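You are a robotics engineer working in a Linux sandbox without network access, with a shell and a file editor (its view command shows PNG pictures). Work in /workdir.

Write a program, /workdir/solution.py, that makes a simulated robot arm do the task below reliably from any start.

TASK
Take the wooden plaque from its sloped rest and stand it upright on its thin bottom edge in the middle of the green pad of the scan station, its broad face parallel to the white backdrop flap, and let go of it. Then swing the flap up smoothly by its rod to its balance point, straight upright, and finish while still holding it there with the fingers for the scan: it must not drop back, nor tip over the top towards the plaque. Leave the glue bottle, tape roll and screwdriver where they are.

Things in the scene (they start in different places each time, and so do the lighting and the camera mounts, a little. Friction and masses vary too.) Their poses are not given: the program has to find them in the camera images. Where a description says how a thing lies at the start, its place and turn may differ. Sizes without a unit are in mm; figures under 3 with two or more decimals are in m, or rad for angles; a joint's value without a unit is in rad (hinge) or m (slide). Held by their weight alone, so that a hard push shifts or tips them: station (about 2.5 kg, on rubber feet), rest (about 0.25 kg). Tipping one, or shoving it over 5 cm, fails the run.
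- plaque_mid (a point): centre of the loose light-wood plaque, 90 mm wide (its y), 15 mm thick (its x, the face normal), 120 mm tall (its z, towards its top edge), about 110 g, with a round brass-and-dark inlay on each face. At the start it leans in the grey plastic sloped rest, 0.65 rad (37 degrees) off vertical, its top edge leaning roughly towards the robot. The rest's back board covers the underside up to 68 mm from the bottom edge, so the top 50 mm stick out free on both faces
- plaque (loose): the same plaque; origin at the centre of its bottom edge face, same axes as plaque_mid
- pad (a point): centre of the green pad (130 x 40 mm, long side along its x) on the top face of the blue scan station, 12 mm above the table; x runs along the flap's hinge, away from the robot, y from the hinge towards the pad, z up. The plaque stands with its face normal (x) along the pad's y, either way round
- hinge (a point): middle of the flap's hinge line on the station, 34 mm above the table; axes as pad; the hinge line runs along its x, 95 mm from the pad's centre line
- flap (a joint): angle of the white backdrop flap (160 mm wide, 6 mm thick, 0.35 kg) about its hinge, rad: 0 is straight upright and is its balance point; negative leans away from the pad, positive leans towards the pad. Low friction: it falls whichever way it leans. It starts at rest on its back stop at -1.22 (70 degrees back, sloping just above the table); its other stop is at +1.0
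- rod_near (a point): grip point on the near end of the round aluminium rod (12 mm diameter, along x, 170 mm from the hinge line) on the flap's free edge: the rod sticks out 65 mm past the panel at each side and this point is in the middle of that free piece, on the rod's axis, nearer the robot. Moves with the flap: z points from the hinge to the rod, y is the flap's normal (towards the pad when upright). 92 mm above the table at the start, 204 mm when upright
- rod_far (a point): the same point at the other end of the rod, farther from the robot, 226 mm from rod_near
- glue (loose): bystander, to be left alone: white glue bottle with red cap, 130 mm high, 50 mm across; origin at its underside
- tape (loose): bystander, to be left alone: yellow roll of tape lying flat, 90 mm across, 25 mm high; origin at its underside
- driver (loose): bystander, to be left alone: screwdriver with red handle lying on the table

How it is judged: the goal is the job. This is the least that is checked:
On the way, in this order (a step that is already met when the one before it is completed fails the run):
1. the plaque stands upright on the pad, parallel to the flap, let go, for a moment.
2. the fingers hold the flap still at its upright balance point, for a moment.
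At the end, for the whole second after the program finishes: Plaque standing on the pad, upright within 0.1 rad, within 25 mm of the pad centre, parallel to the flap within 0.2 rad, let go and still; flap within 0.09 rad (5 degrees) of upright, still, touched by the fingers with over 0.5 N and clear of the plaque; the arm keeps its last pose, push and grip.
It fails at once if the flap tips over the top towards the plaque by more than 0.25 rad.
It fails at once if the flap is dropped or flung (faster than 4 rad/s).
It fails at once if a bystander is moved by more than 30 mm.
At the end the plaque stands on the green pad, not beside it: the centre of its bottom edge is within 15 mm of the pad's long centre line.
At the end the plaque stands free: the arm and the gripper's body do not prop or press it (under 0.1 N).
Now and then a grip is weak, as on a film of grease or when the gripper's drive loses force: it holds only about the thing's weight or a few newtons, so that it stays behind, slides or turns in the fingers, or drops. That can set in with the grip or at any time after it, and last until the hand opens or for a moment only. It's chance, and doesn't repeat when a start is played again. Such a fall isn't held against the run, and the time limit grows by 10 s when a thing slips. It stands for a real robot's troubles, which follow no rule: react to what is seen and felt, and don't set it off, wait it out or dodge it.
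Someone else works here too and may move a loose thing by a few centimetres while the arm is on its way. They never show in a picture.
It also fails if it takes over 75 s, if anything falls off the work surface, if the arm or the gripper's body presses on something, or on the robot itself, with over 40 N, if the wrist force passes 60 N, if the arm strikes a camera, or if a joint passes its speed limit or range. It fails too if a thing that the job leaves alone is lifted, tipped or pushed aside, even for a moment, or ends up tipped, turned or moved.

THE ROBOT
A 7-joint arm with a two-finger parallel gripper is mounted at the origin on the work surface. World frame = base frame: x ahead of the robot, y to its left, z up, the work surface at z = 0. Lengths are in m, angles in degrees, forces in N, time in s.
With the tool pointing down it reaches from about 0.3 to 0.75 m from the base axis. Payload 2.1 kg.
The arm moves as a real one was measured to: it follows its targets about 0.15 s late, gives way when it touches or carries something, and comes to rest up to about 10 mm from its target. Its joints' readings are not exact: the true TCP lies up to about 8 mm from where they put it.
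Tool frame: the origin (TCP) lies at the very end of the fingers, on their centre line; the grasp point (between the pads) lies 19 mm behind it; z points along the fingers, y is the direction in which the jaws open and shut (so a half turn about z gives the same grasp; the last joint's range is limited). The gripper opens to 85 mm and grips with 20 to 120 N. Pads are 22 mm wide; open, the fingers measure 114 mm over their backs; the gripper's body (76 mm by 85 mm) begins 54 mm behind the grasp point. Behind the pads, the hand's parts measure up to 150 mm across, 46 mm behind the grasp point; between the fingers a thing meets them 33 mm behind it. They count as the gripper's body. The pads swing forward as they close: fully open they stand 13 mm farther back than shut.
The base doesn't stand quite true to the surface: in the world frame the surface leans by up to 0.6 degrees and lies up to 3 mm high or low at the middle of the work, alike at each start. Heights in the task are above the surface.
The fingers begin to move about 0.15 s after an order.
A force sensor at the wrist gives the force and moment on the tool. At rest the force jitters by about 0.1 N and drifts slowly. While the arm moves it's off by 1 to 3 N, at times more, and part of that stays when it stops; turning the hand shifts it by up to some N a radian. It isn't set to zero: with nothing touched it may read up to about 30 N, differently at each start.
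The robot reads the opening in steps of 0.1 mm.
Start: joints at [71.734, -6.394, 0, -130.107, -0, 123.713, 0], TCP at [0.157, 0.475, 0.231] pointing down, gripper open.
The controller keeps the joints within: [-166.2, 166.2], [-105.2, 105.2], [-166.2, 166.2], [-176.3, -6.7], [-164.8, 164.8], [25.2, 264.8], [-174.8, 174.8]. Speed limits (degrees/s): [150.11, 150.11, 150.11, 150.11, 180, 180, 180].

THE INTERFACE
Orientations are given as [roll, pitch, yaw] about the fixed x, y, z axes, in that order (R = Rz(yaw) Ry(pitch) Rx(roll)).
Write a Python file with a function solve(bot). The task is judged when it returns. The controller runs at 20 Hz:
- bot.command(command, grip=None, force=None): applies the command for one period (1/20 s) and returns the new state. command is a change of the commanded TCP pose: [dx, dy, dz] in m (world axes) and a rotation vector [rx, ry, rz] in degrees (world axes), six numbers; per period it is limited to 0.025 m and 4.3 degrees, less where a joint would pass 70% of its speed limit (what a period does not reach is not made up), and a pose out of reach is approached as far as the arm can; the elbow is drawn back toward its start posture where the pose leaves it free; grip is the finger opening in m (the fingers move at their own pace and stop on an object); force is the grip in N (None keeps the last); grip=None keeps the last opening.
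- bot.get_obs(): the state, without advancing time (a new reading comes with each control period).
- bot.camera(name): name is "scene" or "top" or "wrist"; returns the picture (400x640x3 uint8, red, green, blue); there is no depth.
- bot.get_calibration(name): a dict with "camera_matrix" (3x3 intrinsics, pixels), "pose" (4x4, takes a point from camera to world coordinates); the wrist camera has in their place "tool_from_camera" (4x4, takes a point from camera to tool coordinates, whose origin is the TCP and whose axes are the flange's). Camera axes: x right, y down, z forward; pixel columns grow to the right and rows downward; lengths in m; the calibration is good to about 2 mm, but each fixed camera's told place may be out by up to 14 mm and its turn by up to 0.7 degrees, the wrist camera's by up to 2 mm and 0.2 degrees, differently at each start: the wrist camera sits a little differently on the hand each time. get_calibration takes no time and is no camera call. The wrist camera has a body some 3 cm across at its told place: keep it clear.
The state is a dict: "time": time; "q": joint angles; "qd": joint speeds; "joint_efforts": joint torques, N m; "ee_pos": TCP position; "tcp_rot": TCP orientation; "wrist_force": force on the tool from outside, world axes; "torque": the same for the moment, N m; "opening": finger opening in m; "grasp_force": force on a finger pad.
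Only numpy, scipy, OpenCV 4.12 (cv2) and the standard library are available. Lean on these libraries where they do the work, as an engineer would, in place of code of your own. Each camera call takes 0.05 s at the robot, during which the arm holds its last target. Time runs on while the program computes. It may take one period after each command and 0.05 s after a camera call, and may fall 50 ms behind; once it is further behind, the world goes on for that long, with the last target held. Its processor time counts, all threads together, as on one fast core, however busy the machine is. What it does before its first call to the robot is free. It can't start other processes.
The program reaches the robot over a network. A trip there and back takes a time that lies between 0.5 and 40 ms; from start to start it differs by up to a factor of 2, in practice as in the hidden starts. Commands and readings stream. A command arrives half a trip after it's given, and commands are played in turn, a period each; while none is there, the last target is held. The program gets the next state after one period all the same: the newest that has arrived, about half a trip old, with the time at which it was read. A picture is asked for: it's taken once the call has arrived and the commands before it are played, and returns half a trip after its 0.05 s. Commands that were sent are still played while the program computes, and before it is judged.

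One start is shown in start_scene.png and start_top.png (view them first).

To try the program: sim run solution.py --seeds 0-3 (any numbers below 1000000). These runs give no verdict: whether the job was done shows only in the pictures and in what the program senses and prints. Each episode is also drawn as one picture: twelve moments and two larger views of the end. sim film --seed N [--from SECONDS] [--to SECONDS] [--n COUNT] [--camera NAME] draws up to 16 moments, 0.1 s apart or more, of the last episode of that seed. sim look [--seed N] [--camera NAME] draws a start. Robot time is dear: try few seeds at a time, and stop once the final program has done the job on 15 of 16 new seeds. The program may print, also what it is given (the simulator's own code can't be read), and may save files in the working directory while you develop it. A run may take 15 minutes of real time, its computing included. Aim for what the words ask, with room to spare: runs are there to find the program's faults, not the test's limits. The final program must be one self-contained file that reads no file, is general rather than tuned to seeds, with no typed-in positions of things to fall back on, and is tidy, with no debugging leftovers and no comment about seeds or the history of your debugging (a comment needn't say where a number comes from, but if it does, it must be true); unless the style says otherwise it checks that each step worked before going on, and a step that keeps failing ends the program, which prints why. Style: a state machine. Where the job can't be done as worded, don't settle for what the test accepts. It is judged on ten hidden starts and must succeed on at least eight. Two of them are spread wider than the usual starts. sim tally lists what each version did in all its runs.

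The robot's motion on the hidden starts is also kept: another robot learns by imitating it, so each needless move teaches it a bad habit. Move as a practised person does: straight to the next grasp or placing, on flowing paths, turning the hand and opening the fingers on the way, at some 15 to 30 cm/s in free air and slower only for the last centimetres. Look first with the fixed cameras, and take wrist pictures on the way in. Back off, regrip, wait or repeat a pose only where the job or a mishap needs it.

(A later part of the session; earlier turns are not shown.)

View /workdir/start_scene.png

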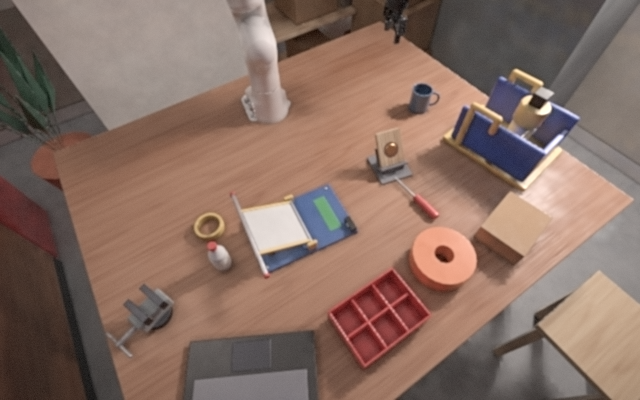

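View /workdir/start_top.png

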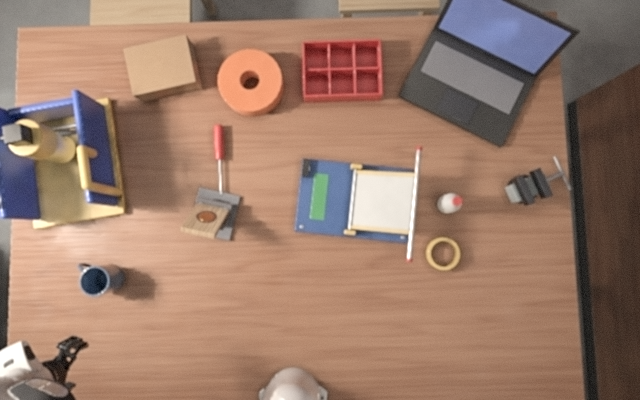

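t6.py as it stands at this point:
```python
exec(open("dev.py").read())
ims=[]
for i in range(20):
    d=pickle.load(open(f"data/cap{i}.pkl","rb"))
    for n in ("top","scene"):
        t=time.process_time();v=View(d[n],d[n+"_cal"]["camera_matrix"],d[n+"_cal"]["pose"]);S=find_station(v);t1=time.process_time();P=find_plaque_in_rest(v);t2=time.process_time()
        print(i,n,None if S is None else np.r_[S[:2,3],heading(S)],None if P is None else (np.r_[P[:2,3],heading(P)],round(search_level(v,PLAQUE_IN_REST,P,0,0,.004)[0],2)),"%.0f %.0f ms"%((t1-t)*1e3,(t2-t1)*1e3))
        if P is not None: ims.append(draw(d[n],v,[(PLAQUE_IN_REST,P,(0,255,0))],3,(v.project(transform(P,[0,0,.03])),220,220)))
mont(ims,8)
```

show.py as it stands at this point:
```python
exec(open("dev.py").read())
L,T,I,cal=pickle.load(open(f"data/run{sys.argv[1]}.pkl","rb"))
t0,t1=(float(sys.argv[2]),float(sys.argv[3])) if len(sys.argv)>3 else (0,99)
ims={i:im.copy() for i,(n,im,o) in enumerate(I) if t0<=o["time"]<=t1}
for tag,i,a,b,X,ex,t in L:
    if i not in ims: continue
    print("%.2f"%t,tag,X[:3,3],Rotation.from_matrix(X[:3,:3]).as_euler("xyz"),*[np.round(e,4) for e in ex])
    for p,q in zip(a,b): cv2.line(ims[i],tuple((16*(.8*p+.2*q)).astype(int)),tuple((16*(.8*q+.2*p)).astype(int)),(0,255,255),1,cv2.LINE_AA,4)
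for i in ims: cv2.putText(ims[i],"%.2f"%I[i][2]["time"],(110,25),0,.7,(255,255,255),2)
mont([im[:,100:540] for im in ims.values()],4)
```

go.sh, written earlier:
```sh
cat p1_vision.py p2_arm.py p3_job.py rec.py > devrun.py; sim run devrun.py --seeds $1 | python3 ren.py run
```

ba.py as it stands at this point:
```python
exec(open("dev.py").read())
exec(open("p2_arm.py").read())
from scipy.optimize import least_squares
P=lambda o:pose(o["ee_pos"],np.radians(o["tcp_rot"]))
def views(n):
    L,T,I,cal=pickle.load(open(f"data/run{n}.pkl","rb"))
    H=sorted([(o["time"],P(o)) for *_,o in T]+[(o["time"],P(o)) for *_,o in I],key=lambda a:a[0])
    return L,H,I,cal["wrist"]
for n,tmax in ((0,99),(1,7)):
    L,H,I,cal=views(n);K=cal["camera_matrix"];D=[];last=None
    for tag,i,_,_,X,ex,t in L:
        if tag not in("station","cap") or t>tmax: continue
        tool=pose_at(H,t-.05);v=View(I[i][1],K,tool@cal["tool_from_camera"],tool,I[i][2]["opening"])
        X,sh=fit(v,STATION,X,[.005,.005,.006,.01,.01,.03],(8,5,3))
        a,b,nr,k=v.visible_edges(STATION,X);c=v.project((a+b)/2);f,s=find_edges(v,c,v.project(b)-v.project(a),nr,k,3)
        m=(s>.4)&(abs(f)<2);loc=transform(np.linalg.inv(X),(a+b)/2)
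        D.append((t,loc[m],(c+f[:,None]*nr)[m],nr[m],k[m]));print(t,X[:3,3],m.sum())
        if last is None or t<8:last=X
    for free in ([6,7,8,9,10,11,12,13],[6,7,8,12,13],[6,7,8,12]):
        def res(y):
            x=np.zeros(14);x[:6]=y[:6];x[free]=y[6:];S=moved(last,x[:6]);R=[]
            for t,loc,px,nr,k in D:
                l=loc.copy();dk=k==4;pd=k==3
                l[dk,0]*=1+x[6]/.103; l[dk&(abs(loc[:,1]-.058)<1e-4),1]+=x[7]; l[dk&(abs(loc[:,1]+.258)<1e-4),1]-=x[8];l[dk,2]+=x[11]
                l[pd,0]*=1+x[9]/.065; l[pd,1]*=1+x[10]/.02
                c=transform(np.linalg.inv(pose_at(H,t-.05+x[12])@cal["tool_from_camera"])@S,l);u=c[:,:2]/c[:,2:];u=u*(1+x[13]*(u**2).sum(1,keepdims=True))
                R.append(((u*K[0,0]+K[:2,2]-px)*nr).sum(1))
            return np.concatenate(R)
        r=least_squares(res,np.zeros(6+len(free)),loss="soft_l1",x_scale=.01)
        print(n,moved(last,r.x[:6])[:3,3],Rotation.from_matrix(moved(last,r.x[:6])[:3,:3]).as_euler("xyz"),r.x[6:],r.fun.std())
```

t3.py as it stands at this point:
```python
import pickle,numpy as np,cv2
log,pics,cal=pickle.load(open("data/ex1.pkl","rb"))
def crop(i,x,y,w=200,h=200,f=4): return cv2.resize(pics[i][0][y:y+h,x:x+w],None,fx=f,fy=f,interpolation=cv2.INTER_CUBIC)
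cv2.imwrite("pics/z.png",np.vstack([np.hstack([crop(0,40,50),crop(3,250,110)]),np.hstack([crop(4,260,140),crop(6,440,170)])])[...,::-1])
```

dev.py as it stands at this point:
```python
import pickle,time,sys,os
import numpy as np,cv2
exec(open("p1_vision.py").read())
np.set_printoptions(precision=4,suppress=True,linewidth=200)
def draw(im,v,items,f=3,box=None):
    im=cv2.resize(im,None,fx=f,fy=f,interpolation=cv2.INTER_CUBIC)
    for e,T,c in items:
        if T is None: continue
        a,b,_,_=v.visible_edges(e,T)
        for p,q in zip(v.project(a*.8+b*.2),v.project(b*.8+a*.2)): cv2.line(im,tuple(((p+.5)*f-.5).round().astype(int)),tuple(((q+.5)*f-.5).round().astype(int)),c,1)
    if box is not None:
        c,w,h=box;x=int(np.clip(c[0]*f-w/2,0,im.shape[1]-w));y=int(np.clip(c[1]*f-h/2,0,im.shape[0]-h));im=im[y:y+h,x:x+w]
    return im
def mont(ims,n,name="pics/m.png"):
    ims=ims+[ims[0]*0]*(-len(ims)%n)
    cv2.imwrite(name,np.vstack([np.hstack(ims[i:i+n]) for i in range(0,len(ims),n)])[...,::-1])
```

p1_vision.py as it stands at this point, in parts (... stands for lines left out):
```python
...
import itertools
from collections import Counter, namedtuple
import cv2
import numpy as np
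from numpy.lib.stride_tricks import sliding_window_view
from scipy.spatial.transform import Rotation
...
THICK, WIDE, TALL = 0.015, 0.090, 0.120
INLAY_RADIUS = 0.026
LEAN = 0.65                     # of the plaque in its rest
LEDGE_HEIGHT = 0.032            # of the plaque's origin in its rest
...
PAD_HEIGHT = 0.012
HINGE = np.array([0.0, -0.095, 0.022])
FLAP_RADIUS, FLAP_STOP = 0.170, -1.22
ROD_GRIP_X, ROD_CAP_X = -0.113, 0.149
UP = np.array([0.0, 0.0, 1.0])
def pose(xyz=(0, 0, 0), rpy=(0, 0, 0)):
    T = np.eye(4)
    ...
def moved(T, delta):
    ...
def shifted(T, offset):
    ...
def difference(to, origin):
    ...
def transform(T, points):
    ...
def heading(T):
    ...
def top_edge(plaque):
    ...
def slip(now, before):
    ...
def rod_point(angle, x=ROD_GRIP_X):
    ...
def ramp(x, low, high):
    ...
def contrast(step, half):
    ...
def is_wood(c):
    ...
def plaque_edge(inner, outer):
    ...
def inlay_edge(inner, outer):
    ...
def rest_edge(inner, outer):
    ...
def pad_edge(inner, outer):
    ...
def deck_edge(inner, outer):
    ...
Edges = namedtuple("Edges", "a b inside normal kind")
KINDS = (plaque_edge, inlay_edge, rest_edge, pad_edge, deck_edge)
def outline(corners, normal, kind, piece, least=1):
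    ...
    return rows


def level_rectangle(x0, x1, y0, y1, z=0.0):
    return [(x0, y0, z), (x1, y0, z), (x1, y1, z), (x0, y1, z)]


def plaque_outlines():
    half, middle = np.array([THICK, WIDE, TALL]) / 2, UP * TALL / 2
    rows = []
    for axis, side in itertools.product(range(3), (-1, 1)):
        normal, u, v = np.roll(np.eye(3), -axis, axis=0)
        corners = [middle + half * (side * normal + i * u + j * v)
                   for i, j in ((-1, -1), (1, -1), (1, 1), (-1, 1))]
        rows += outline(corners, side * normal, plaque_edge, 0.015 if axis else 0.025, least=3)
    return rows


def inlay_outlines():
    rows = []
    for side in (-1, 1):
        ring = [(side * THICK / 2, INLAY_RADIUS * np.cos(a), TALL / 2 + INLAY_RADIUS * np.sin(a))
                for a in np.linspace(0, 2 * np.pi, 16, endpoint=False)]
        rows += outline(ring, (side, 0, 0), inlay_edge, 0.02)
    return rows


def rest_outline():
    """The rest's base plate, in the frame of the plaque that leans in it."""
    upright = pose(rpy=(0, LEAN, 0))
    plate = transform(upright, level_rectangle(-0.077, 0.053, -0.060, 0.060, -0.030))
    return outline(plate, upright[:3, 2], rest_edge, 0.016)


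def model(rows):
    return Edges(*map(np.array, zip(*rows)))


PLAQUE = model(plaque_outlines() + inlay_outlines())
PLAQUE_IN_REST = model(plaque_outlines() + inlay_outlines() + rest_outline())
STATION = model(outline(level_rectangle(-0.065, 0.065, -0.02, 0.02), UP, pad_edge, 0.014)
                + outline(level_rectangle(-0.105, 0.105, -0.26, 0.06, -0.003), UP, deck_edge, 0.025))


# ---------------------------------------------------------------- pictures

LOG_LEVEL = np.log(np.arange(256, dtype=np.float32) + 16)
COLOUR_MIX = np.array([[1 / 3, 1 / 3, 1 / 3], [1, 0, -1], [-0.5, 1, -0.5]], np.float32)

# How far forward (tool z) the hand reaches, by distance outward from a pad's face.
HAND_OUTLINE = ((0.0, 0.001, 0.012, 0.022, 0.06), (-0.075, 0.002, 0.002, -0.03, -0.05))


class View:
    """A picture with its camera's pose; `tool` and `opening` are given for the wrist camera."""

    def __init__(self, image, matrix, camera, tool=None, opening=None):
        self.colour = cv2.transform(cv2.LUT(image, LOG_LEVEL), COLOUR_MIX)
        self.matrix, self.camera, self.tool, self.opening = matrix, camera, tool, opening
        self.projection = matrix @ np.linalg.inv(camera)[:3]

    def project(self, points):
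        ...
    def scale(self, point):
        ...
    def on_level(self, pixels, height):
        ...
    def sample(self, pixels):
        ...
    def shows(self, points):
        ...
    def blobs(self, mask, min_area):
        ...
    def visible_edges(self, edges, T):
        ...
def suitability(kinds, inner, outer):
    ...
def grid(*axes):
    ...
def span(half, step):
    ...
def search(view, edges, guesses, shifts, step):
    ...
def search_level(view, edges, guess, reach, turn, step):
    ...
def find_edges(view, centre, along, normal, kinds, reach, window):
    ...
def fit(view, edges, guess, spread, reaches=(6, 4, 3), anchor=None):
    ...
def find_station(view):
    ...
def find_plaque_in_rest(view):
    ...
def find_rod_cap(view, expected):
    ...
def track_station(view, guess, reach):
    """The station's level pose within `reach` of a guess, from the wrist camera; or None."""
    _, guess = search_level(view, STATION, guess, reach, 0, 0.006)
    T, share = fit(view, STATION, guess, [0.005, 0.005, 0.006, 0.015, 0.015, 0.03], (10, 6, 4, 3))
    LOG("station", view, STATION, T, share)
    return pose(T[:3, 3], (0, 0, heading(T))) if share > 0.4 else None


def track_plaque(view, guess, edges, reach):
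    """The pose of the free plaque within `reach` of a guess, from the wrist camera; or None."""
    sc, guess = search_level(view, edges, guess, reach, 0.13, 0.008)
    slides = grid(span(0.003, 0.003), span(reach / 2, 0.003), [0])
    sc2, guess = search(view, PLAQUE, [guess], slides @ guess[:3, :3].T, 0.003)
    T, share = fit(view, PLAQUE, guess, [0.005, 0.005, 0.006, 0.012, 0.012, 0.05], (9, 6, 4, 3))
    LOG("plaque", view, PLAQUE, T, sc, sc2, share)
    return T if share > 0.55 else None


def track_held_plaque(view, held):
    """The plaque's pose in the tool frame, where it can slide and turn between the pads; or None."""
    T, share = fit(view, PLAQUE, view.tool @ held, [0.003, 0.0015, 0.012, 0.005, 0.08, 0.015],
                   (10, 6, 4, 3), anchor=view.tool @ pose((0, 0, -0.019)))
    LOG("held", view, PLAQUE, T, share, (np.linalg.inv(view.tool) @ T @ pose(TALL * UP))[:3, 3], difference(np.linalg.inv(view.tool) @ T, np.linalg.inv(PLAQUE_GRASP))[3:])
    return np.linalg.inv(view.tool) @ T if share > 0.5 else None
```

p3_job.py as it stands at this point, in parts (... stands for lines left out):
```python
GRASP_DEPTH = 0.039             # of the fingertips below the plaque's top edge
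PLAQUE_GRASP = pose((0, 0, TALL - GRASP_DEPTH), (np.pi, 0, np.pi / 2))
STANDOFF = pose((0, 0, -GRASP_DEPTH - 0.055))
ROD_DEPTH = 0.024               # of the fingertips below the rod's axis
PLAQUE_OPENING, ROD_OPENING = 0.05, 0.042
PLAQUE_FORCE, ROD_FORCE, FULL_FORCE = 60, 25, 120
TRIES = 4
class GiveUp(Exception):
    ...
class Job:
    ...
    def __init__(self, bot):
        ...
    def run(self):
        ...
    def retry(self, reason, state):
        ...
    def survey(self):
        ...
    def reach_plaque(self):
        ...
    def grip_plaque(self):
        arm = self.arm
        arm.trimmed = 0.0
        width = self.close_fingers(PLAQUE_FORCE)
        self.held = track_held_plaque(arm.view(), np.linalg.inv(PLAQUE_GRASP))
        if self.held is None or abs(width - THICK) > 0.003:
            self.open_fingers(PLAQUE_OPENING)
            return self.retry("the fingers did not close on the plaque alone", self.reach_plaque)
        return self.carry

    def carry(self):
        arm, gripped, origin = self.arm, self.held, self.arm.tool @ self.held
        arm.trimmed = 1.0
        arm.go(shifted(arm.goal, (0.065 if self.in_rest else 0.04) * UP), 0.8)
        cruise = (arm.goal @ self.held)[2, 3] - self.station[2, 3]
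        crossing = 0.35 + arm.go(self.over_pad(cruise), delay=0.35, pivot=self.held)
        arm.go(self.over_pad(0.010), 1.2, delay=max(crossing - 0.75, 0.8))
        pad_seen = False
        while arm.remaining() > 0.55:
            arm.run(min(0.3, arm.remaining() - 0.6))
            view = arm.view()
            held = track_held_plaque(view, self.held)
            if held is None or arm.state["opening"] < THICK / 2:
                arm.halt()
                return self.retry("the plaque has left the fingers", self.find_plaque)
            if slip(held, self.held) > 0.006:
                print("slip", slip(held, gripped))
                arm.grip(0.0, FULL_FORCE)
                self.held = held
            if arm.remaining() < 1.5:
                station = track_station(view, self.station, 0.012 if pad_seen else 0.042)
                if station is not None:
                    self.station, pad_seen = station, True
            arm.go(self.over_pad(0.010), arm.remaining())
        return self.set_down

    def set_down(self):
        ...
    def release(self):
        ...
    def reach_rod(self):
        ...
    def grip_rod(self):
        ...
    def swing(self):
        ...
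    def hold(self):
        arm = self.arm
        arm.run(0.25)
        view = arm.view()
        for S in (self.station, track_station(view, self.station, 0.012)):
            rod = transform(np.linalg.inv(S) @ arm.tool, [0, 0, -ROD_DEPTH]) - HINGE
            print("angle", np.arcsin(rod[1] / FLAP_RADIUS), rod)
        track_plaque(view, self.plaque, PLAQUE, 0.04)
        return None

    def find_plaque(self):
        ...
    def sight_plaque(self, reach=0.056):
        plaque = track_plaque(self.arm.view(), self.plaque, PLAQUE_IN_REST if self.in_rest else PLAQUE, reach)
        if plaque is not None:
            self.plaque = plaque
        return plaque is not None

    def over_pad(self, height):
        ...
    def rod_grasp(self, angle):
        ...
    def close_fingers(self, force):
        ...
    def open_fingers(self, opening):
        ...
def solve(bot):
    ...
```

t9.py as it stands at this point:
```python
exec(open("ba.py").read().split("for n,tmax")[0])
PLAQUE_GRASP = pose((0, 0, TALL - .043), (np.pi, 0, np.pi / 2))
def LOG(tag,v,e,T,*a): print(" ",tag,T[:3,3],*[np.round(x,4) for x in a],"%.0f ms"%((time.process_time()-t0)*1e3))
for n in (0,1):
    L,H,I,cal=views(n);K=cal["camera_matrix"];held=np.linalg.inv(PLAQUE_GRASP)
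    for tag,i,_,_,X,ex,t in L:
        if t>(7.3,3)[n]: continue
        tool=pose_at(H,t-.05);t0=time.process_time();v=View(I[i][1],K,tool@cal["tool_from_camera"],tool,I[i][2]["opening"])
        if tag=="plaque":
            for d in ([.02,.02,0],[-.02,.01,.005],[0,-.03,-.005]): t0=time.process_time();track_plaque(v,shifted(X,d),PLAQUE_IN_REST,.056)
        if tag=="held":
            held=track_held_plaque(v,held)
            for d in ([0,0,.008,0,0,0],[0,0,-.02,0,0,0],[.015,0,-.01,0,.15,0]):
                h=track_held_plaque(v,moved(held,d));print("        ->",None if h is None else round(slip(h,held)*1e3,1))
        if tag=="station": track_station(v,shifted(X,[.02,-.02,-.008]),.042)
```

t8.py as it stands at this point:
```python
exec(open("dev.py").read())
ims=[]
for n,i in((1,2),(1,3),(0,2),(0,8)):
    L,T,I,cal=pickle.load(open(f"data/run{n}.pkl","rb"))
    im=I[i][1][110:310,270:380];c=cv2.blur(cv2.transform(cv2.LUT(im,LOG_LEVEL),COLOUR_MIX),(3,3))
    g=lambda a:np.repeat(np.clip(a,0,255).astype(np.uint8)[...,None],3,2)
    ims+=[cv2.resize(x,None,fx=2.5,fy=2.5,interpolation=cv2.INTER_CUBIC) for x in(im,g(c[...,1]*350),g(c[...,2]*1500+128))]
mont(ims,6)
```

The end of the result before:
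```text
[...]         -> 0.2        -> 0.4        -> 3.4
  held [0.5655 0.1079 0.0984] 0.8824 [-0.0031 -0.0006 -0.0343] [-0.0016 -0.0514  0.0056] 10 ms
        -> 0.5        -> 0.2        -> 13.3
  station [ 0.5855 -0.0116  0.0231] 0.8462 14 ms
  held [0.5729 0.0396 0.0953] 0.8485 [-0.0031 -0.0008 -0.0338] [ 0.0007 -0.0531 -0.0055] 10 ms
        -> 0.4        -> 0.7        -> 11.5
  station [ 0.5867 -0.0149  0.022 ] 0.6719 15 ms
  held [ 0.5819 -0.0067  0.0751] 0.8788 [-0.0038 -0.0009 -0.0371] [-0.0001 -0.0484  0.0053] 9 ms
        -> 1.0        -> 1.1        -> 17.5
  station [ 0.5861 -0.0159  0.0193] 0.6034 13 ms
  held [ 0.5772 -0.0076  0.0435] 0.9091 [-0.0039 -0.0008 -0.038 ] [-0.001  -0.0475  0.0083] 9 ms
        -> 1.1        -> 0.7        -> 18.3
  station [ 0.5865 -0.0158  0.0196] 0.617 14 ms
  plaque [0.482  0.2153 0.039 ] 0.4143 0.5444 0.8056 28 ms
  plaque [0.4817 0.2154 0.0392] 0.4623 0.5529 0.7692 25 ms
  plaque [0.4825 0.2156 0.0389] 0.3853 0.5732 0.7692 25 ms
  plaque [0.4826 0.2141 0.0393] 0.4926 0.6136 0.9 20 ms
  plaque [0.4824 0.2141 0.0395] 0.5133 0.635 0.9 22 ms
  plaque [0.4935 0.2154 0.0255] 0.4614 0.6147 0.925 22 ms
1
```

```bash
cd /workdir; cat > ba3.py <<'E'
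exec(open("ba.py").read().split("for n,tmax")[0])
LOG=lambda *a:0
D=[]
for n,g in ((0,[.5416,.3564,.038,.155]),(1,[.4826,.2141,.039,-.05])):
    L,H,I,cal=views(n);K=cal["camera_matrix"]
    for tag,i,_,_,X,ex,t in L:
        if tag=="plaque":
            tool=pose_at(H,t-.05);D.append((View(I[i][1],K,tool@cal["tool_from_camera"],tool,I[i][2]["opening"]),pose(g[:3],[0,-LEAN,g[3]])))
log,pics,cal=pickle.load(open("data/ex1.pkl","rb"))
for im,a,b in pics[:5]:
    T=moved(P(a),difference(P(b),P(a))*.25);D.append((View(im,K,T@cal["tool_from_camera"],T,b["opening"]),pose([.5416,.354,.039],[0,-LEAN,.155])))
R=model(rest_outline());U=pose(rpy=(0,LEAN,0));ims=[]
for v,X in D:
    X=track_plaque(v,X,PLAQUE_IN_REST,.024)
    a,b,nr,k=v.visible_edges(R,X);m=(a+b)/2;c=v.project(m);f,s=find_edges(v,c,v.project(b)-v.project(a),nr,k,8,5)
    loc=transform(np.linalg.inv(X@U),m);o=[]
    for ax,val in((0,-.077),(0,.053),(1,-.06),(1,.06)):
        q=(abs(loc[:,ax]-val)<1e-4)&(s>.4);o.append(np.median(f[q])/v.scale(X[:3,3])*1e3 if q.sum()>1 else np.nan)
    Y,sh=fit(v,PLAQUE_IN_REST,shifted(X,(X[:3,3]-v.camera[:3,3])*.04),[.005,.005,.008,.012,.012,.05],(9,6,4,3))
    print(X[:3,3],np.round(o,1),(Y-X)[:3,3],sh)
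E
python3 ba3.py; python3 t6.py | grep None
```

```text
[0.5448 0.35   0.0397] [-0.3  nan  4.5 -0. ] [ 0.0003 -0.0001  0.0004] 0.611764705882353
[0.5409 0.3528 0.0386] [0.2 2.2 3.  0.2] [-0.0013 -0.0023  0.0044] 0.8095238095238095
[0.4817 0.2145 0.0397] [-0.7  nan -2.7  4. ] [-0.0008  0.0029  0.0035] 0.7068965517241379
[0.4823 0.2141 0.0396] [ 1.9  0.6 -6.3  6.9] [ 0.0018  0.0059 -0.0021] 0.78125
[0.5457 0.3491 0.0402] [-1.2  nan  6.4 -2.1] [ 0.0009 -0.0016  0.0012] 0.6046511627906976
[0.5437 0.3506 0.0407] [-0.8  nan  4.1 -0.4] [ 0.0007 -0.0027  0.0017] 0.6538461538461539
[0.5423 0.3518 0.0402] [-0.5  2.7  2.8  0.1] [-0.0006 -0.0023  0.0041] 0.9038461538461539
[0.5422 0.3539 0.04  ] [ 0.9  1.8  4.  -1. ] [-0.0019 -0.004   0.005 ] 0.7638888888888888
[0.5429 0.3543 0.0378] [ 2.3 -0.2  3.8  0. ] [-0.0025 -0.0035  0.003 ] 0.7285714285714285
17 scene [ 0.613   0.0028 -0.0316] None 14 187 ms
```

```bash
cd /workdir; python3 - <<'E'
s=open("p1_vision.py").read()
s=s.replace("-0.077, 0.053, -0.060, 0.060, -0.030","-0.077, 0.0545, -0.0615, 0.0615, -0.030")
s=s.replace("PLAQUE_IN_REST = model","REST = model(rest_outline())\nPLAQUE_IN_REST = model")
a=s.index("def track_plaque");b=s.index("def track_held")
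s=s[:a]+'''def track_plaque(view, guess, in_rest, reach):
    """The pose of the free plaque within `reach` of a guess, from the wrist camera; or None."""
    sc, guess = search_level(view, PLAQUE_IN_REST if in_rest else PLAQUE, guess, reach, 0.13, 0.008)
    sh = 0
    if in_rest:     # the rest's plate gives the distance better than the plaque seen edge-on
        by_rest, sh = fit(view, REST, guess, [0.008, 0.008, 0.008, 0.005, 0.005, 0.05], (12, 6, 3))
        guess = by_rest if sh > 0.4 else guess
    slides = grid(span(0.006, 0.002), span(reach / 2, 0.002), [0]) @ guess[:3, :3].T
    sc2, guess = search(view, PLAQUE, [guess], slides, 0.002)
    T, share = fit(view, PLAQUE, guess, [0.004, 0.004, 0.002, 0.012, 0.012, 0.05])
    LOG("plaque", view, PLAQUE, T, sc, sh, guess[2, 3], sc2, share)
    return T if share > 0.55 else None


def track_held_plaque(view, held, slid=0.012):
    """The plaque's pose in the tool frame, given how far it may have slid between the pads; or None."""
    T, share = fit(view, PLAQUE, view.tool @ held, [0.003, 0.0015, slid, 0.005, 6 * slid, 0.015],
                   (10, 6, 4, 3), anchor=view.tool @ pose((0, 0, -0.019)))
    LOG("held", view, PLAQUE, T, share, (np.linalg.inv(view.tool) @ T @ pose(TALL * UP))[:3, 3], difference(np.linalg.inv(view.tool) @ T, np.linalg.inv(PLAQUE_GRASP))[3:])
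    return np.linalg.inv(view.tool) @ T if share > 0.5 else None
'''
open("p1_vision.py","w").write(s)
s=open("p3_job.py").read()
s=s.replace("PLAQUE_IN_REST if self.in_rest else PLAQUE, reach","self.in_rest, reach").replace("track_plaque(view, self.plaque, PLAQUE, 0.04)","track_plaque(view, self.plaque, False, 0.04)")
s=s.replace('''        width = self.close_fingers(PLAQUE_FORCE)
        self.held = track_held_plaque(arm.view(), np.linalg.inv(PLAQUE_GRASP))
''','''        expected = np.linalg.inv(arm.tool) @ self.plaque
        width = self.close_fingers(PLAQUE_FORCE)
        self.held = track_held_plaque(arm.view(), shifted(expected, [0, -top_edge(expected)[1], 0]), 0.001)
''').replace("slip(held, self.held) > 0.006","slip(held, self.held) > 0.012")
open("p3_job.py","w").write(s)
E
sed -i 's/PLAQUE_IN_REST,.056/True,.056/; s/(\[.02,.02,0\],\[-.02,.01,.005\],\[0,-.03,-.005\])/([.02,.02,0],[-.02,.01,.012],[0,-.03,-.008])/' t9.py; python3 t9.py | grep plaque; sh go.sh 0-3
```

```text
  plaque [0.5447 0.3495 0.0402] 0.5092 0.6765 0.0412 0.5181 0.6731 37 ms
  plaque [0.5446 0.3495 0.0403] 0.3809 0.6765 0.0416 0.5096 0.6731 33 ms
  plaque [0.5447 0.3495 0.0401] 0.4793 0.6765 0.041 0.523 0.6731 25 ms
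  plaque [0.5422 0.3559 0.0389] 0.6352 0.8438 0.0406 0.7326 1.0 24 ms
  plaque [0.5422 0.3558 0.0389] 0.6214 0.8438 0.0409 0.7374 1.0 24 ms
  plaque [0.5421 0.3556 0.039 ] 0.5438 0.875 0.0404 0.727 1.0 23 ms
  plaque [0.4823 0.2153 0.0386] 0.442 0.6765 0.0356 0.5582 0.775 32 ms
  plaque [0.4822 0.2154 0.0387] 0.4947 0.6765 0.036 0.5579 0.775 28 ms
  plaque [0.4823 0.2153 0.0385] 0.3993 0.6765 0.0353 0.5593 0.7381 25 ms
  plaque [0.4823 0.2141 0.0397] 0.5061 0.8387 0.0402 0.5804 0.9 26 ms
  plaque [0.4823 0.214  0.0398] 0.5346 0.8387 0.0406 0.5705 0.875 26 ms
  plaque [0.4824 0.2141 0.0396] 0.4446 0.8387 0.0399 0.5874 0.9 25 ms
seed 0: ran (15.67 s, 0.06 s of it while the program computed)
  peaks (forces smoothed over 0.04 s; joint_speed as a share of its limit): {'wrist_N': 7.82, 'joint_speed': 0.46}
  printed:
      0.0 s  survey [0. 0. 0. 0. 0. 0.] [0. 0. 0. 0. 0. 0.]
      0.1 s  reach_plaque [ 0.   0.  -0.   0.1  0.   0. ] [0. 0. 0. 0. 0. 0.]
      3.2 s  grip_plaque [-1.1 -0.8 -2.5 -5.9  3.  -5.9] [ 0.3  1.8  2.3  5.6 -1.6  5. ]
      3.7 s  carry [ 0.2  1.6  0.1  2.8  2.5 -6.4] [ 0.3  1.8  2.3  5.6 -1.6  5. ]
    slip 0.012020274214686922
      6.7 s  set_down [-2.5  3.4 32.2  1.3 11.2 48.2] [ 0.2  0.6  2.4  3.6 -3.6  7.8]
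    contact False [-0.0004  0.0003 -0.0112] [-0.7 -0.7 -1.  -1.1 -1.3 -1.3 -0.9 -1.4 -1.6 -1.3 -1.  -0.9 -1.  -1.1 -1.2 -1.4 -1.2 -1.3 -1.  -1.4 -0.9 -1.  -1.3 -1.3 -1.5 -1.2 -1.2 -1.  -1. ]
      8.3 s  release [-0.1  0.4  2.5  0.7  2.3 -7.8] [  1.7  -2.9   2.5 -14.5  -6.1 -12.9]
      8.6 s  reach_rod [ -0.6  -0.4 -63.1  -3.5   3.9  -4.6] [  1.7  -2.9   2.5 -14.5  -6.1 -12.9]
    placed [-0.0101 -0.0008 -0.0099] -0.023715011375051942
     11.2 s  grip_rod [-0.1  0.1 -1.7 -8.9 -2.6 -8.2] [ 2.1 -2.5  2.4 -8.7 -7.7 -7.7]
     11.6 s  swing [ 1.8 -0.8 -0.7 -8.3 -6.7 -8.9] [ 2.1 -2.5  2.4 -8.7 -7.7 -7.7]
     13.8 s  hold [ -1.9  -5.6   4.5 -19.   -5.3  -1.3] [ 2.1 -2.5  2.4 -8.7 -7.7 -7.7]
    angle -0.03224189706211638 [-0.1136 -0.0055  0.1745]
    angle -0.021995886688725323 [-0.1125 -0.0037  0.1741]
seed 1: ran (14.58 s, 0.12 s of it while the program computed)
  peaks (forces smoothed over 0.04 s; joint_speed as a share of its limit): {'wrist_N': 8.29, 'joint_speed': 0.47}
  printed:
      0.0 s  survey [0. 0. 0. 0. 0. 0.] [0. 0. 0. 0. 0. 0.]
      0.1 s  reach_plaque [-0.  0.  0.  0. -0.  0.] [0. 0. 0. 0. 0. 0.]
      3.4 s  grip_plaque [-0.7 -0.1 -2.8 -3.6  6.6 -4.3] [ 0.9  1.8  4.4  7.2 -7.5  6. ]
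      3.9 s  carry [-0.1  0.2 -2.2 -3.   5.4 -4.2] [ 0.9  1.8  4.4  7.2 -7.5  6. ]
    slip 0.016174320338384385
    slip 0.005084254975038914
      6.1 s  set_down [ -3.9   5.3  38.1   6.3 -48.9  26.9] [  0.9   1.5   5.6   8.6 -10.7   8.4]
    contact True [ 0.0005  0.001  -0.0015] [-0.9 -1.9 -2.  -1.3 -2.2 -1.7 -1.5 -1.5 -1.1 -0.9 -0.9 -1.4 -1.  -1.3 -0.7 -1.2 -1.3 -1.  -1.4  3.7]
      7.2 s  release [ 0.1  0.7  5.6  5.  -2.1  7.6] [ 1.6 -0.6  5.6 -0.9 -3.9 -8.6]
      7.5 s  reach_rod [  0.6   1.4 -59.6   8.4  -3.3   2.5] [ 1.6 -0.6  5.6 -0.9 -3.9 -8.6]
    placed [-0.0004  0.0033  0.0009] 0.006895181395402794
     10.1 s  grip_rod [ 0.1 -0.1 -0.2 -4.3  3.2 -7. ] [ 1.2 -1.5  3.3 -3.8 -3.4 -6.7]
     10.6 s  swing [ 1.1  1.3 -0.3  2.3  0.5 -5.2] [ 1.2 -1.5  3.3 -3.8 -3.4 -6.7]
     12.8 s  hold [  0.6  -6.3   5.5 -14.9   2.8  -1.7] [ 1.2 -1.5  3.3 -3.8 -3.4 -6.7]
    angle -0.03502742276632029 [-0.1136 -0.006   0.1755]
    angle -0.01857555514052508 [-0.1126 -0.0032  0.1736]
seed 2: ran (14.47 s)
  peaks (forces smoothed over 0.04 s; joint_speed as a share of its limit): {'wrist_N': 9.5, 'joint_speed': 0.38}; upsets: ['station was moved 19 mm at 5.9 s']
  printed:
      0.0 s  survey [0. 0. 0. 0. 0. 0.] [0. 0. 0. 0. 0. 0.]
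      0.1 s  reach_plaque [ 0.  -0.  -0.  -0.1  0.  -0.1] [0. 0. 0. 0. 0. 0.]
      3.0 s  grip_plaque [-0.6 -1.6 -2.2 -3.8  3.5 -6.6] [ 0.1  1.9  2.4  3.6 -2.3  4.3]
      3.6 s  carry [ 0.4 -0.6 -1.  -2.   1.4 -6.1] [ 0.1  1.9  2.4  3.6 -2.3  4.3]
      6.1 s  set_down [-18.9  15.9  40.3  -2.2   1.4  31.5] [-0.1  2.2  3.1  5.  -3.4  7.8]
    contact True [-0.0013  0.0025 -0.0025] [-1.9 -1.6 -1.5 -1.6 -1.8 -1.8 -1.2 -1.9 -2.1 -1.5 -1.8 -2.  -1.6 -1.1 -0.7 -0.7 -1.2 -1.2  8.9]
      7.1 s  release [-0.8  2.3  3.1  5.6 -1.   8.5] [ 2.2 -0.1  3.1  2.  -3.9 -3.5]
      7.4 s  reach_rod [  0.    1.9 -62.   10.6  -2.9   5.7] [ 2.2 -0.1  3.1  2.  -3.9 -3.5]
    placed [-0.0002  0.0019  0.0004] 0.014473166761508116
     10.0 s  grip_rod [ 1.   0.4 -1.5 -2.7  3.9 -5.1] [ 1.8 -1.5  2.5 -2.5 -3.9 -5.2]
     10.5 s  swing [  0.6  -5.1  -0.4  -3.4  -0.2 -13.4] [ 1.8 -1.5  2.5 -2.5 -3.9 -5.2]
     12.7 s  hold [ -1.7  -4.7   4.4 -12.2   5.8   1.1] [ 1.8 -1.5  2.5 -2.5 -3.9 -5.2]
    angle -0.02673962728052177 [-0.1136 -0.0045  0.1745]
    angle 0.0060357462023597095 [-0.1127  0.001   0.1729]
seed 3: ran (13.67 s)
  peaks (forces smoothed over 0.04 s; joint_speed as a share of its limit): {'wrist_N': 11.1, 'joint_speed': 0.44}; upsets: ['station was moved 25 mm at 4.6 s']
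  printed:
      0.0 s  survey [0. 0. 0. 0. 0. 0.] [0. 0. 0. 0. 0. 0.]
      0.1 s  reach_plaque [ 0. -0. -0. -0. -0. -0.] [0. 0. 0. 0. 0. 0.]
      2.4 s  grip_plaque [-0.4 -1.6 -2.3 -4.2  3.7 -6. ] [-0.   1.9  2.6  4.  -2.2  3.8]
      3.0 s  carry [ 0.2 -0.7 -1.5 -2.8  2.6 -5.8] [-0.   1.9  2.6  4.  -2.2  3.8]
      5.4 s  set_down [  3.4 -18.6  42.7   4.6  -1.2  24.2] [-0.2  2.3  3.6  5.9 -4.   7.3]
    contact True [-0.0002  0.0001 -0.0004] [-2.4 -2.6 -1.9 -1.6 -1.5 -1.7 -2.4 -2.1 -2.  -1.8 -1.6 -1.2 -1.3 -1.4 -1.1 -1.2 -1.4  7.5]
      6.3 s  release [-0.2 -0.1  3.6  2.5 -0.5  1.2] [ 0.7 -0.1  3.6  4.2 -6.7 -2. ]
      6.6 s  reach_rod [  0.6   0.5 -61.6   4.4  -3.7   1.1] [ 0.7 -0.1  3.6  4.2 -6.7 -2. ]
    placed [-0.0007  0.0007  0.0024] 0.007134100414276645
      9.2 s  grip_rod [-0.2  2.5 -1.5  4.6  1.1 -0.2] [ 0.5 -1.4  2.6 -0.4 -4.9 -2.7]
      9.7 s  swing [ 0.6  0.7 -0.8  1.   0.2 -1.1] [ 0.5 -1.4  2.6 -0.4 -4.9 -2.7]
     11.9 s  hold [ -1.2  -6.    5.  -11.4  -0.2   0.6] [ 0.5 -1.4  2.6 -0.4 -4.9 -2.7]
    angle -0.033614588285550195 [-0.1144 -0.0057  0.175 ]
    angle -0.02448779969108668 [-0.1134 -0.0042  0.1712]
seed 0 drawn, picture: /workdir/pics/film_29_0.png
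seed 1 drawn, picture: /workdir/pics/film_29_1.png
seed 2 drawn, picture: /workdir/pics/film_29_2.png
seed 3 drawn, picture: /workdir/pics/film_29_3.png
4 run
```

```bash
cd /workdir; cat > showheld.py <<'E'
exec(open("dev.py").read())
ims=[]
for n in sys.argv[1:]:
    L,T,I,cal=pickle.load(open(f"data/run{n}.pkl","rb"))
    for tag,i,a,b,X,ex,t in L:
        if tag!="held":continue
        print(n,"%.2f"%t,*[np.round(e,4) for e in ex])
        im=cv2.resize(I[i][1][110:350,285:360],None,fx=2.5,fy=2.5,interpolation=cv2.INTER_CUBIC)
        for p,q in zip(a,b):
            m=((p+q)/2-[285,110]+.5)*2.5-.5;cv2.circle(im,tuple(m.round().astype(int)),1,(0,255,255),-1)
        cv2.putText(im,"%s %.1f"%(n,t),(5,20),0,.6,(255,255,255),2);ims.append(im)
mont(ims,9)
E
python3 showheld.py 0 1 2
```

View /workdir/pics/m.png

```text
0 3.73 0.9062 [-0.001  -0.0009 -0.0395] [-0.0001  0.0113  0.0035]
0 4.15 0.9375 [-0.0003 -0.0009 -0.036 ] [-0.0002 -0.009   0.0059]
0 4.57 0.875 [-0.0011 -0.0009 -0.0401] [-0.0004 -0.0084 -0.0012]
0 4.98 0.875 [-0.0008 -0.0009 -0.0383] [-0.004  -0.0078  0.0018]
0 5.40 0.9375 [-0.0004 -0.0009 -0.0352] [-0.0004 -0.0071  0.0044]
0 5.82 0.9091 [-0.0004 -0.0011 -0.0341] [-0.0006 -0.0054 -0.0023]
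0 6.23 0.8286 [ 0.0008 -0.0013 -0.0276] [-0.0008 -0.0109 -0.0154]
0 6.66 0.9091 [ 0.0001 -0.0012 -0.0307] [-0.0014 -0.0099  0.0049]
1 3.93 1.0 [-0.0008  0.0011 -0.0403] [0.0014 0.0061 0.0021]
1 4.35 0.9062 [ 0.0005  0.0007 -0.0349] [-0.0024  0.0143 -0.003 ]
1 4.76 0.875 [ 0.0002  0.0008 -0.0356] [0.0072 0.0168 0.0064]
1 5.17 0.9688 [ 0.0009  0.0009 -0.0355] [0.0014 0.0113 0.0078]
1 5.58 0.875 [-0.0044  0.0023 -0.0561] [ 0.0004  0.0252 -0.0036]
1 6.00 1.0 [ 0.0004  0.0013 -0.0386] [-0.0013  0.0357  0.003 ]
1 6.12 1.0 [ 0.0004  0.0013 -0.0383] [0.0021 0.0286 0.0008]
2 3.58 0.9394 [ 0.0004 -0.0006 -0.0394] [-0.0064 -0.0005  0.0052]
2 3.99 0.8485 [ 0.0005 -0.0006 -0.0369] [-0.006  -0.0017  0.0055]
2 4.41 0.9286 [ 0.0001 -0.0005 -0.0392] [ 0.0041  0.0176 -0.0023]
2 4.83 0.8788 [-0.0002 -0.0004 -0.0392] [-0.0038  0.0024  0.0051]
2 5.24 0.9394 [ 0.001  -0.0003 -0.0355] [-0.0006 -0.0026  0.0059]
2 5.66 0.8529 [ 0.0014 -0.001  -0.0323] [-0.0043 -0.002  -0.0155]
2 6.08 0.9688 [ 0.0008 -0.0011 -0.0339] [-0.0025 -0.0016 -0.01  ]
```

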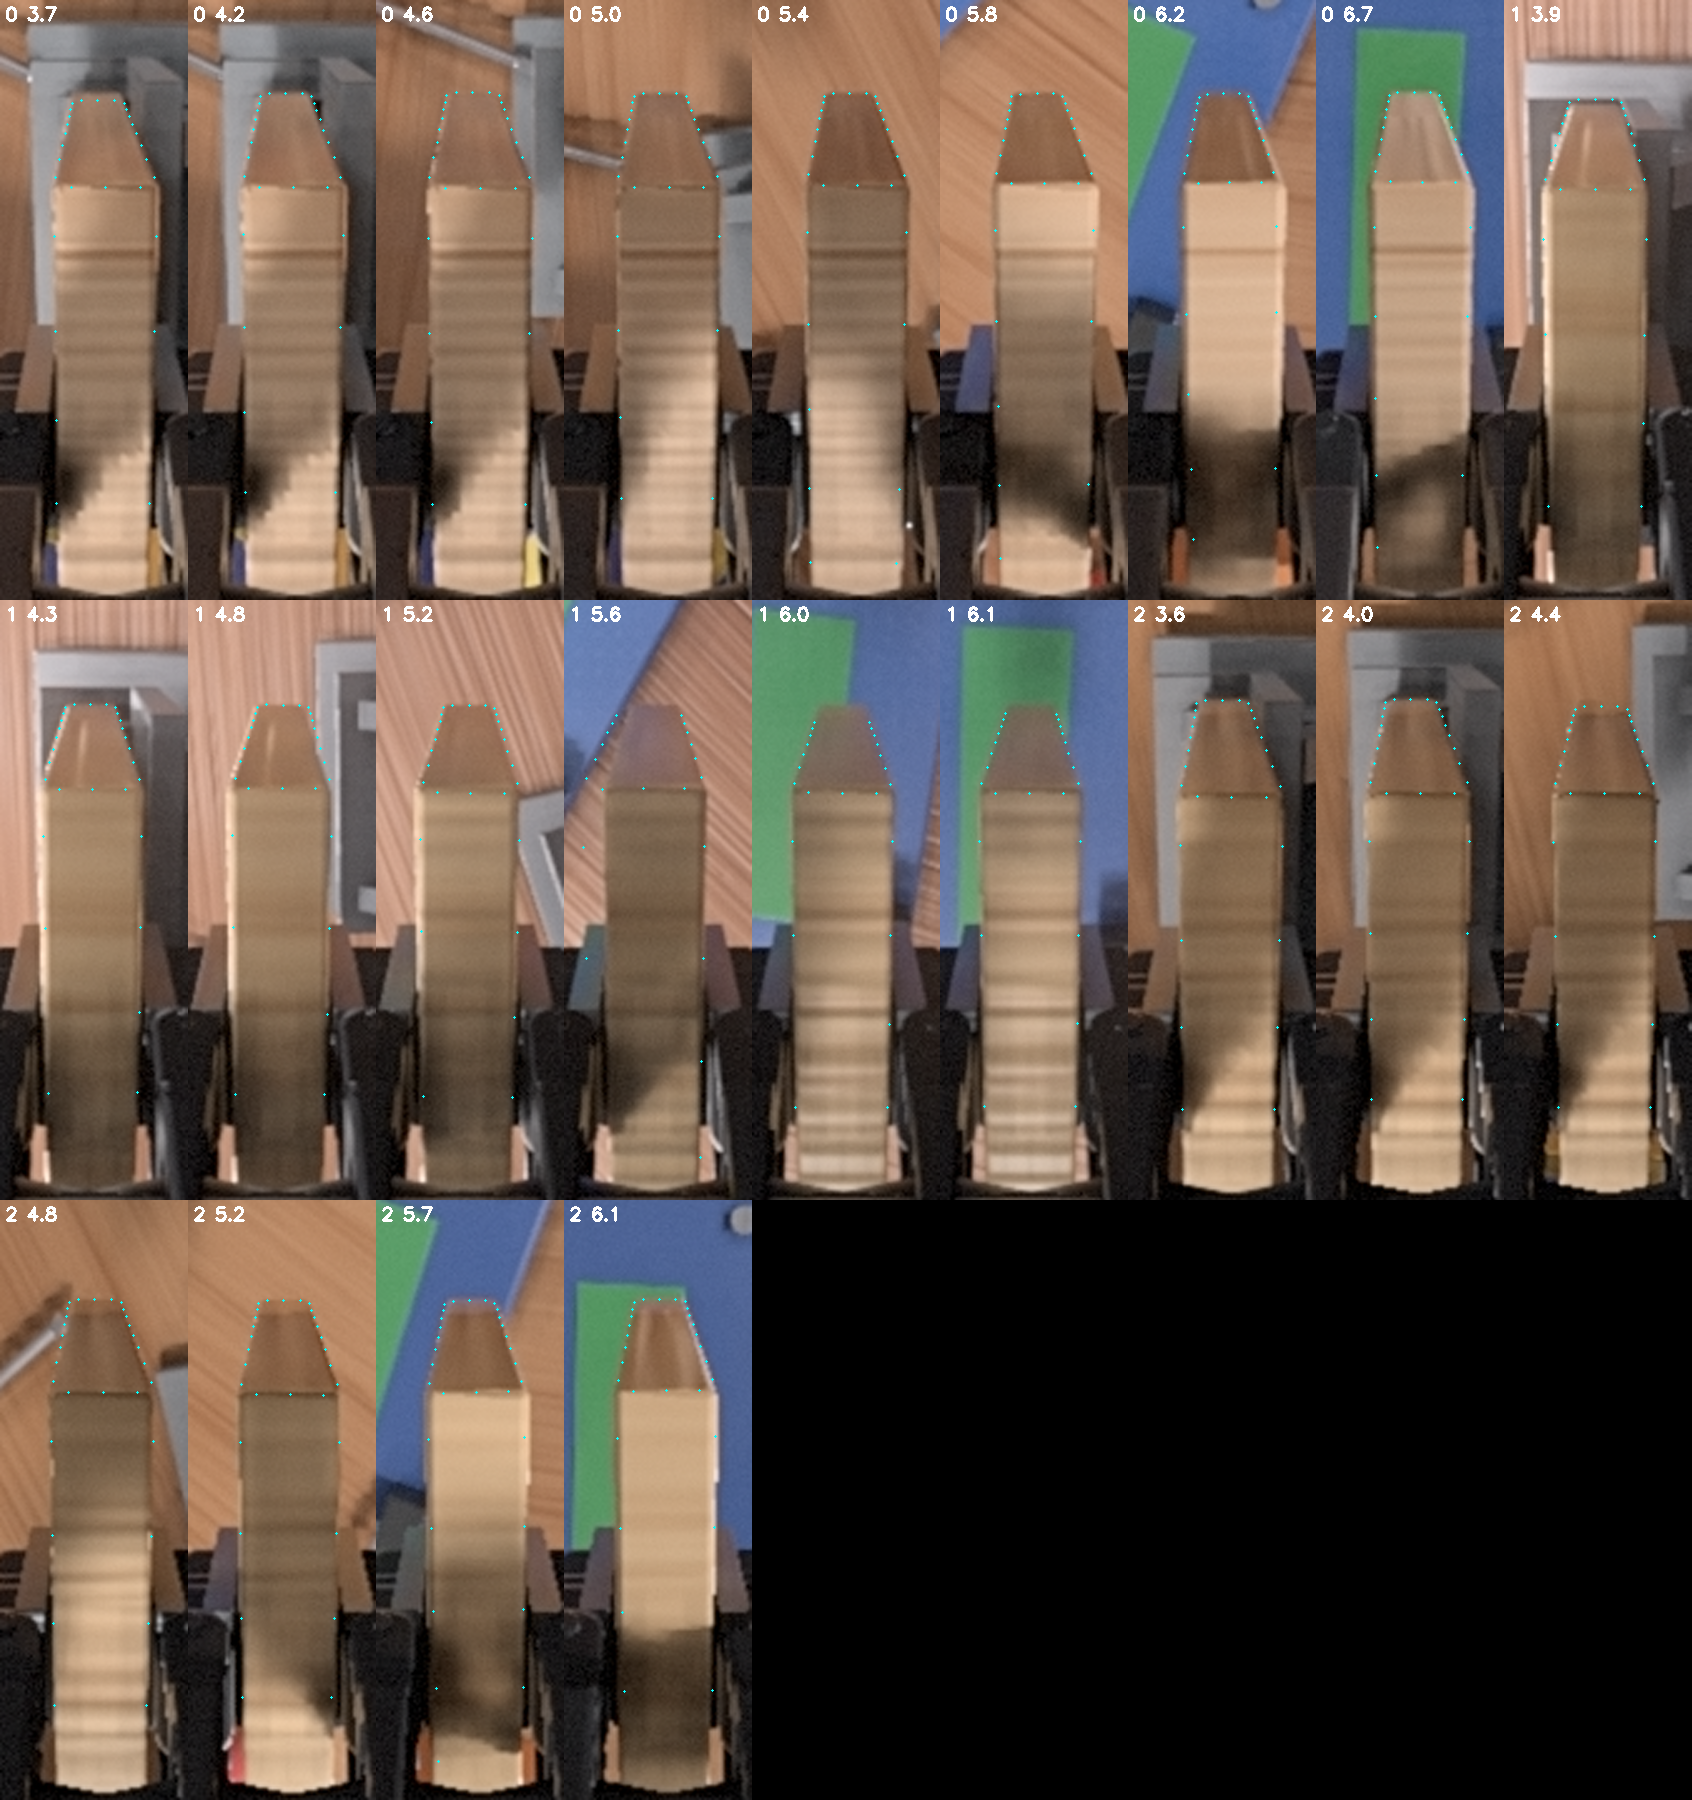

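```bash
cd /workdir; python3 - <<'E'
s=open("p1_vision.py").read()
a=s.index("def plaque_outlines");b=s.index("def inlay_outlines")
s=s[:a]+'''def plaque_outlines(piece=0.015, least=3):
    half, middle = np.array([THICK, WIDE, TALL]) / 2, UP * TALL / 2
    rows = []
    for axis, side in itertools.product(range(3), (-1, 1)):
        normal, u, v = np.roll(np.eye(3), -axis, axis=0)
        corners = [middle + half * (side * normal + i * u + j * v)
                   for i, j in ((-1, -1), (1, -1), (1, 1), (-1, 1))]
        rows += outline(corners, side * normal, plaque_edge, piece if axis else 0.025, least)
    return rows


'''+s[b:]
s=s.replace("plaque_outlines(piece=0.015, least=3)","plaque_outlines()").replace("piece if axis else 0.025, least)","0.015 if axis else 0.025, least=3)")
s=s.replace("REST = model(rest_outline())",'''# Between the pads the plaque is seen edge-on, and its short edges tell most about a slip.
HELD_PLAQUE = model(plaque_outlines() + 4 * [row for row in plaque_outlines() if row[0][0] != row[1][0]])
REST = model(rest_outline())''')
a=s.index("def track_held_plaque")
s=s[:a]+'''def track_held_plaque(view, held, spread):
    """The plaque's pose in the tool frame, starting from `held`; None if it is not seen there."""
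    T, share = fit(view, HELD_PLAQUE, view.tool @ held, spread, (12, 8, 4, 3), anchor=view.tool @ PADS)
    LOG("held", view, PLAQUE, T, share, (np.linalg.inv(view.tool) @ T @ pose(TALL * UP))[:3, 3], difference(np.linalg.inv(view.tool) @ T, np.linalg.inv(PLAQUE_GRASP))[3:])
    return np.linalg.inv(view.tool) @ T if share > 0.35 else None
'''
s=s.replace("\n\nclass View:","PADS = pose((0, 0, -0.019))     # the middle of the pads in the tool frame\n\n\nclass View:")
open("p1_vision.py","w").write(s)
E
cat > t10.py <<'E'
exec(open("ba.py").read().split("for n,tmax")[0])
PLAQUE_GRASP = pose((0, 0, TALL - .039), (np.pi, 0, np.pi / 2));LOG=lambda *a:0
np.set_printoptions(precision=1)
for n in sys.argv[1:]:
    L,H,I,cal=views(n);K=cal["camera_matrix"];g=None
    for tag,i,_,_,X,ex,t in L:
        tool=pose_at(H,t-.05)
        if tag=="plaque": Pq=X
        if tag!="held": continue
        v=View(I[i][1],K,tool@cal["tool_from_camera"],tool,I[i][2]["opening"])
        if g is None:
            e=np.linalg.inv(tool)@Pq;g=track_held_plaque(v,shifted(e,[0,-top_edge(e)[1],0]),[.003,.0015,.001,.005,.01,.015]);print(n,top_edge(g)*1e3);continue
        o=[]
        for dz,a in((0,0),(-.01,0),(-.025,0),(0,.1),(-.01,-.15)):
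            h=track_held_plaque(v,moved(PADS,[0,0,dz,0,a,0])@np.linalg.inv(PADS)@g,[.0001,.0003,.012,.001,.08,.003])
            o.append("None" if h is None else "%5.1f %5.2f"%((top_edge(h)-top_edge(g))[2]*1e3,difference(h,g)[4]))
        print("   %.1f"%t," | ".join(o))
E
python3 t10.py 0 1 2 3; python3 show.py 3 4 7 | grep station;python3 show.py 2 4 13 | grep -v held
```

```text
0 [ -1.1  -0.9 -38.6]
   4.2   0.3 -0.00 |   0.3 -0.00 | -23.0 -0.04 |   0.3 -0.00 |   1.9 -0.24
   4.6  -1.3 -0.00 |  -1.1 -0.00 | -22.8 -0.04 |  -1.2 -0.00 | -14.1 -0.14
   5.0  -0.9 -0.00 |  -0.8 -0.00 | -23.1 -0.04 |  -0.9 -0.00 |   2.0 -0.24
   5.4  -0.8 -0.00 |  -0.6 -0.00 | -23.0 -0.04 |  -0.5 -0.00 |   1.8 -0.24
   5.8   1.7  0.00 |   1.7  0.00 | -22.8 -0.04 |   1.7  0.00 |  -2.5 -0.21
   6.2   1.8  0.00 |   1.7  0.00 | -23.2 -0.03 |   1.8  0.00 |   3.4 -0.24
   6.7   3.0 -0.00 |   3.0 -0.00 | -21.6 -0.04 |   0.2  0.08 |   4.1 -0.24
1 [ -0.8   1.2 -40.2]
   4.3  -4.8  0.04 |  -5.7  0.04 | -24.7 -0.02 |  -4.6  0.03 |   1.1 -0.17
   4.8  -8.6  0.07 |  -6.5  0.04 | None |  -7.5  0.07 | None
   5.2  -7.8  0.04 |  -9.3  0.04 | -13.5  0.00 |   5.1 -0.05 | None
   5.6  -1.9  0.02 |  -2.2  0.02 | None |  -1.6  0.02 | None
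   6.0 -11.3  0.07 |   2.4 -0.03 | -18.7 -0.00 | -10.1  0.06 |   4.7 -0.17
   6.1  -8.1  0.05 |  -8.6  0.04 | -19.1  0.00 |  -8.2  0.05 |   4.9 -0.25
2 [  0.5  -0.7 -38.9]
   4.0   2.1  0.00 |   0.2 -0.00 | -15.6 -0.03 |   2.1  0.00 |   9.5 -0.23
   4.4   1.1  0.01 |   0.6  0.01 | -24.2  0.01 |  -0.2  0.02 |   1.5 -0.18
   4.8   2.1  0.00 |   1.9  0.00 | -23.0  0.01 |   0.6  0.02 | -18.4 -0.09
   5.2   1.3  0.00 |   1.1  0.00 | -15.8 -0.02 |   1.2  0.00 |   2.4 -0.18
   5.7   2.0  0.01 |   1.8  0.00 | -15.6 -0.02 |  -2.0  0.04 |   4.5 -0.34
   6.1   3.4  0.00 |   3.2  0.00 | -28.7 -0.05 |   3.0  0.01 | None
3 [ -0.   -0.3 -39.5]
   3.4  -0.3  0.00 |  -0.4  0.00 | -25.2 -0.04 |  -0.3  0.00 |  -4.3 -0.18
   3.8  -0.5  0.00 |  -0.7  0.00 | -21.8 -0.03 |  -0.5  0.00 |   3.6 -0.23
   4.2  -0.4  0.00 |  -0.6  0.00 | -21.9 -0.03 |  -0.4  0.00 |   2.2 -0.22
   4.6  -0.4  0.00 |  -0.6  0.00 | -21.6 -0.03 |  -0.4  0.00 |   2.7 -0.22
   5.0   0.6  0.01 |   0.2  0.01 |  -0.3  0.01 |   0.6  0.01 | None
   5.4   0.7  0.01 |   0.4  0.01 | -15.5 -0.02 |   0.7  0.01 | None
4.62 station [0.4796 0.0477 0.0201] [ 0.0011 -0.0111  0.025 ] 0.8077
5.03 station [0.4704 0.067  0.0183] [-0.0164 -0.0147  0.0216] 0.6364
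5.39 station [0.4696 0.0685 0.0166] [-0.0238 -0.001   0.0313] 0.569
5.24 station [ 0.546  -0.0175  0.0221] [ 0.0014  0.0017 -0.2217] 0.8571
5.66 station [ 0.5489 -0.0231  0.0198] [-0.0059 -0.007  -0.222 ] 0.6935
6.08 station [ 0.5658 -0.0331  0.0172] [-0.0145 -0.0098 -0.2183] 0.6078
8.04 plaque [ 0.566  -0.0312  0.0176] [ 0.0102 -0.0057 -1.7748] 0.8141 0 0.0147 0.7262 1.0
9.26 cap [ 0.5658 -0.0331  0.0172] [ 0.      0.     -0.2185] [0.0026 0.0027 0.    ]
12.97 station [ 0.5669 -0.0367  0.0188] [-0.0115 -0.0056 -0.2267] 0.9062
12.97 plaque [ 0.568  -0.0348  0.0171] [ 0.0116 -0.0082 -1.8049] 0.8008 0 0.0175 0.7658 0.9286
```

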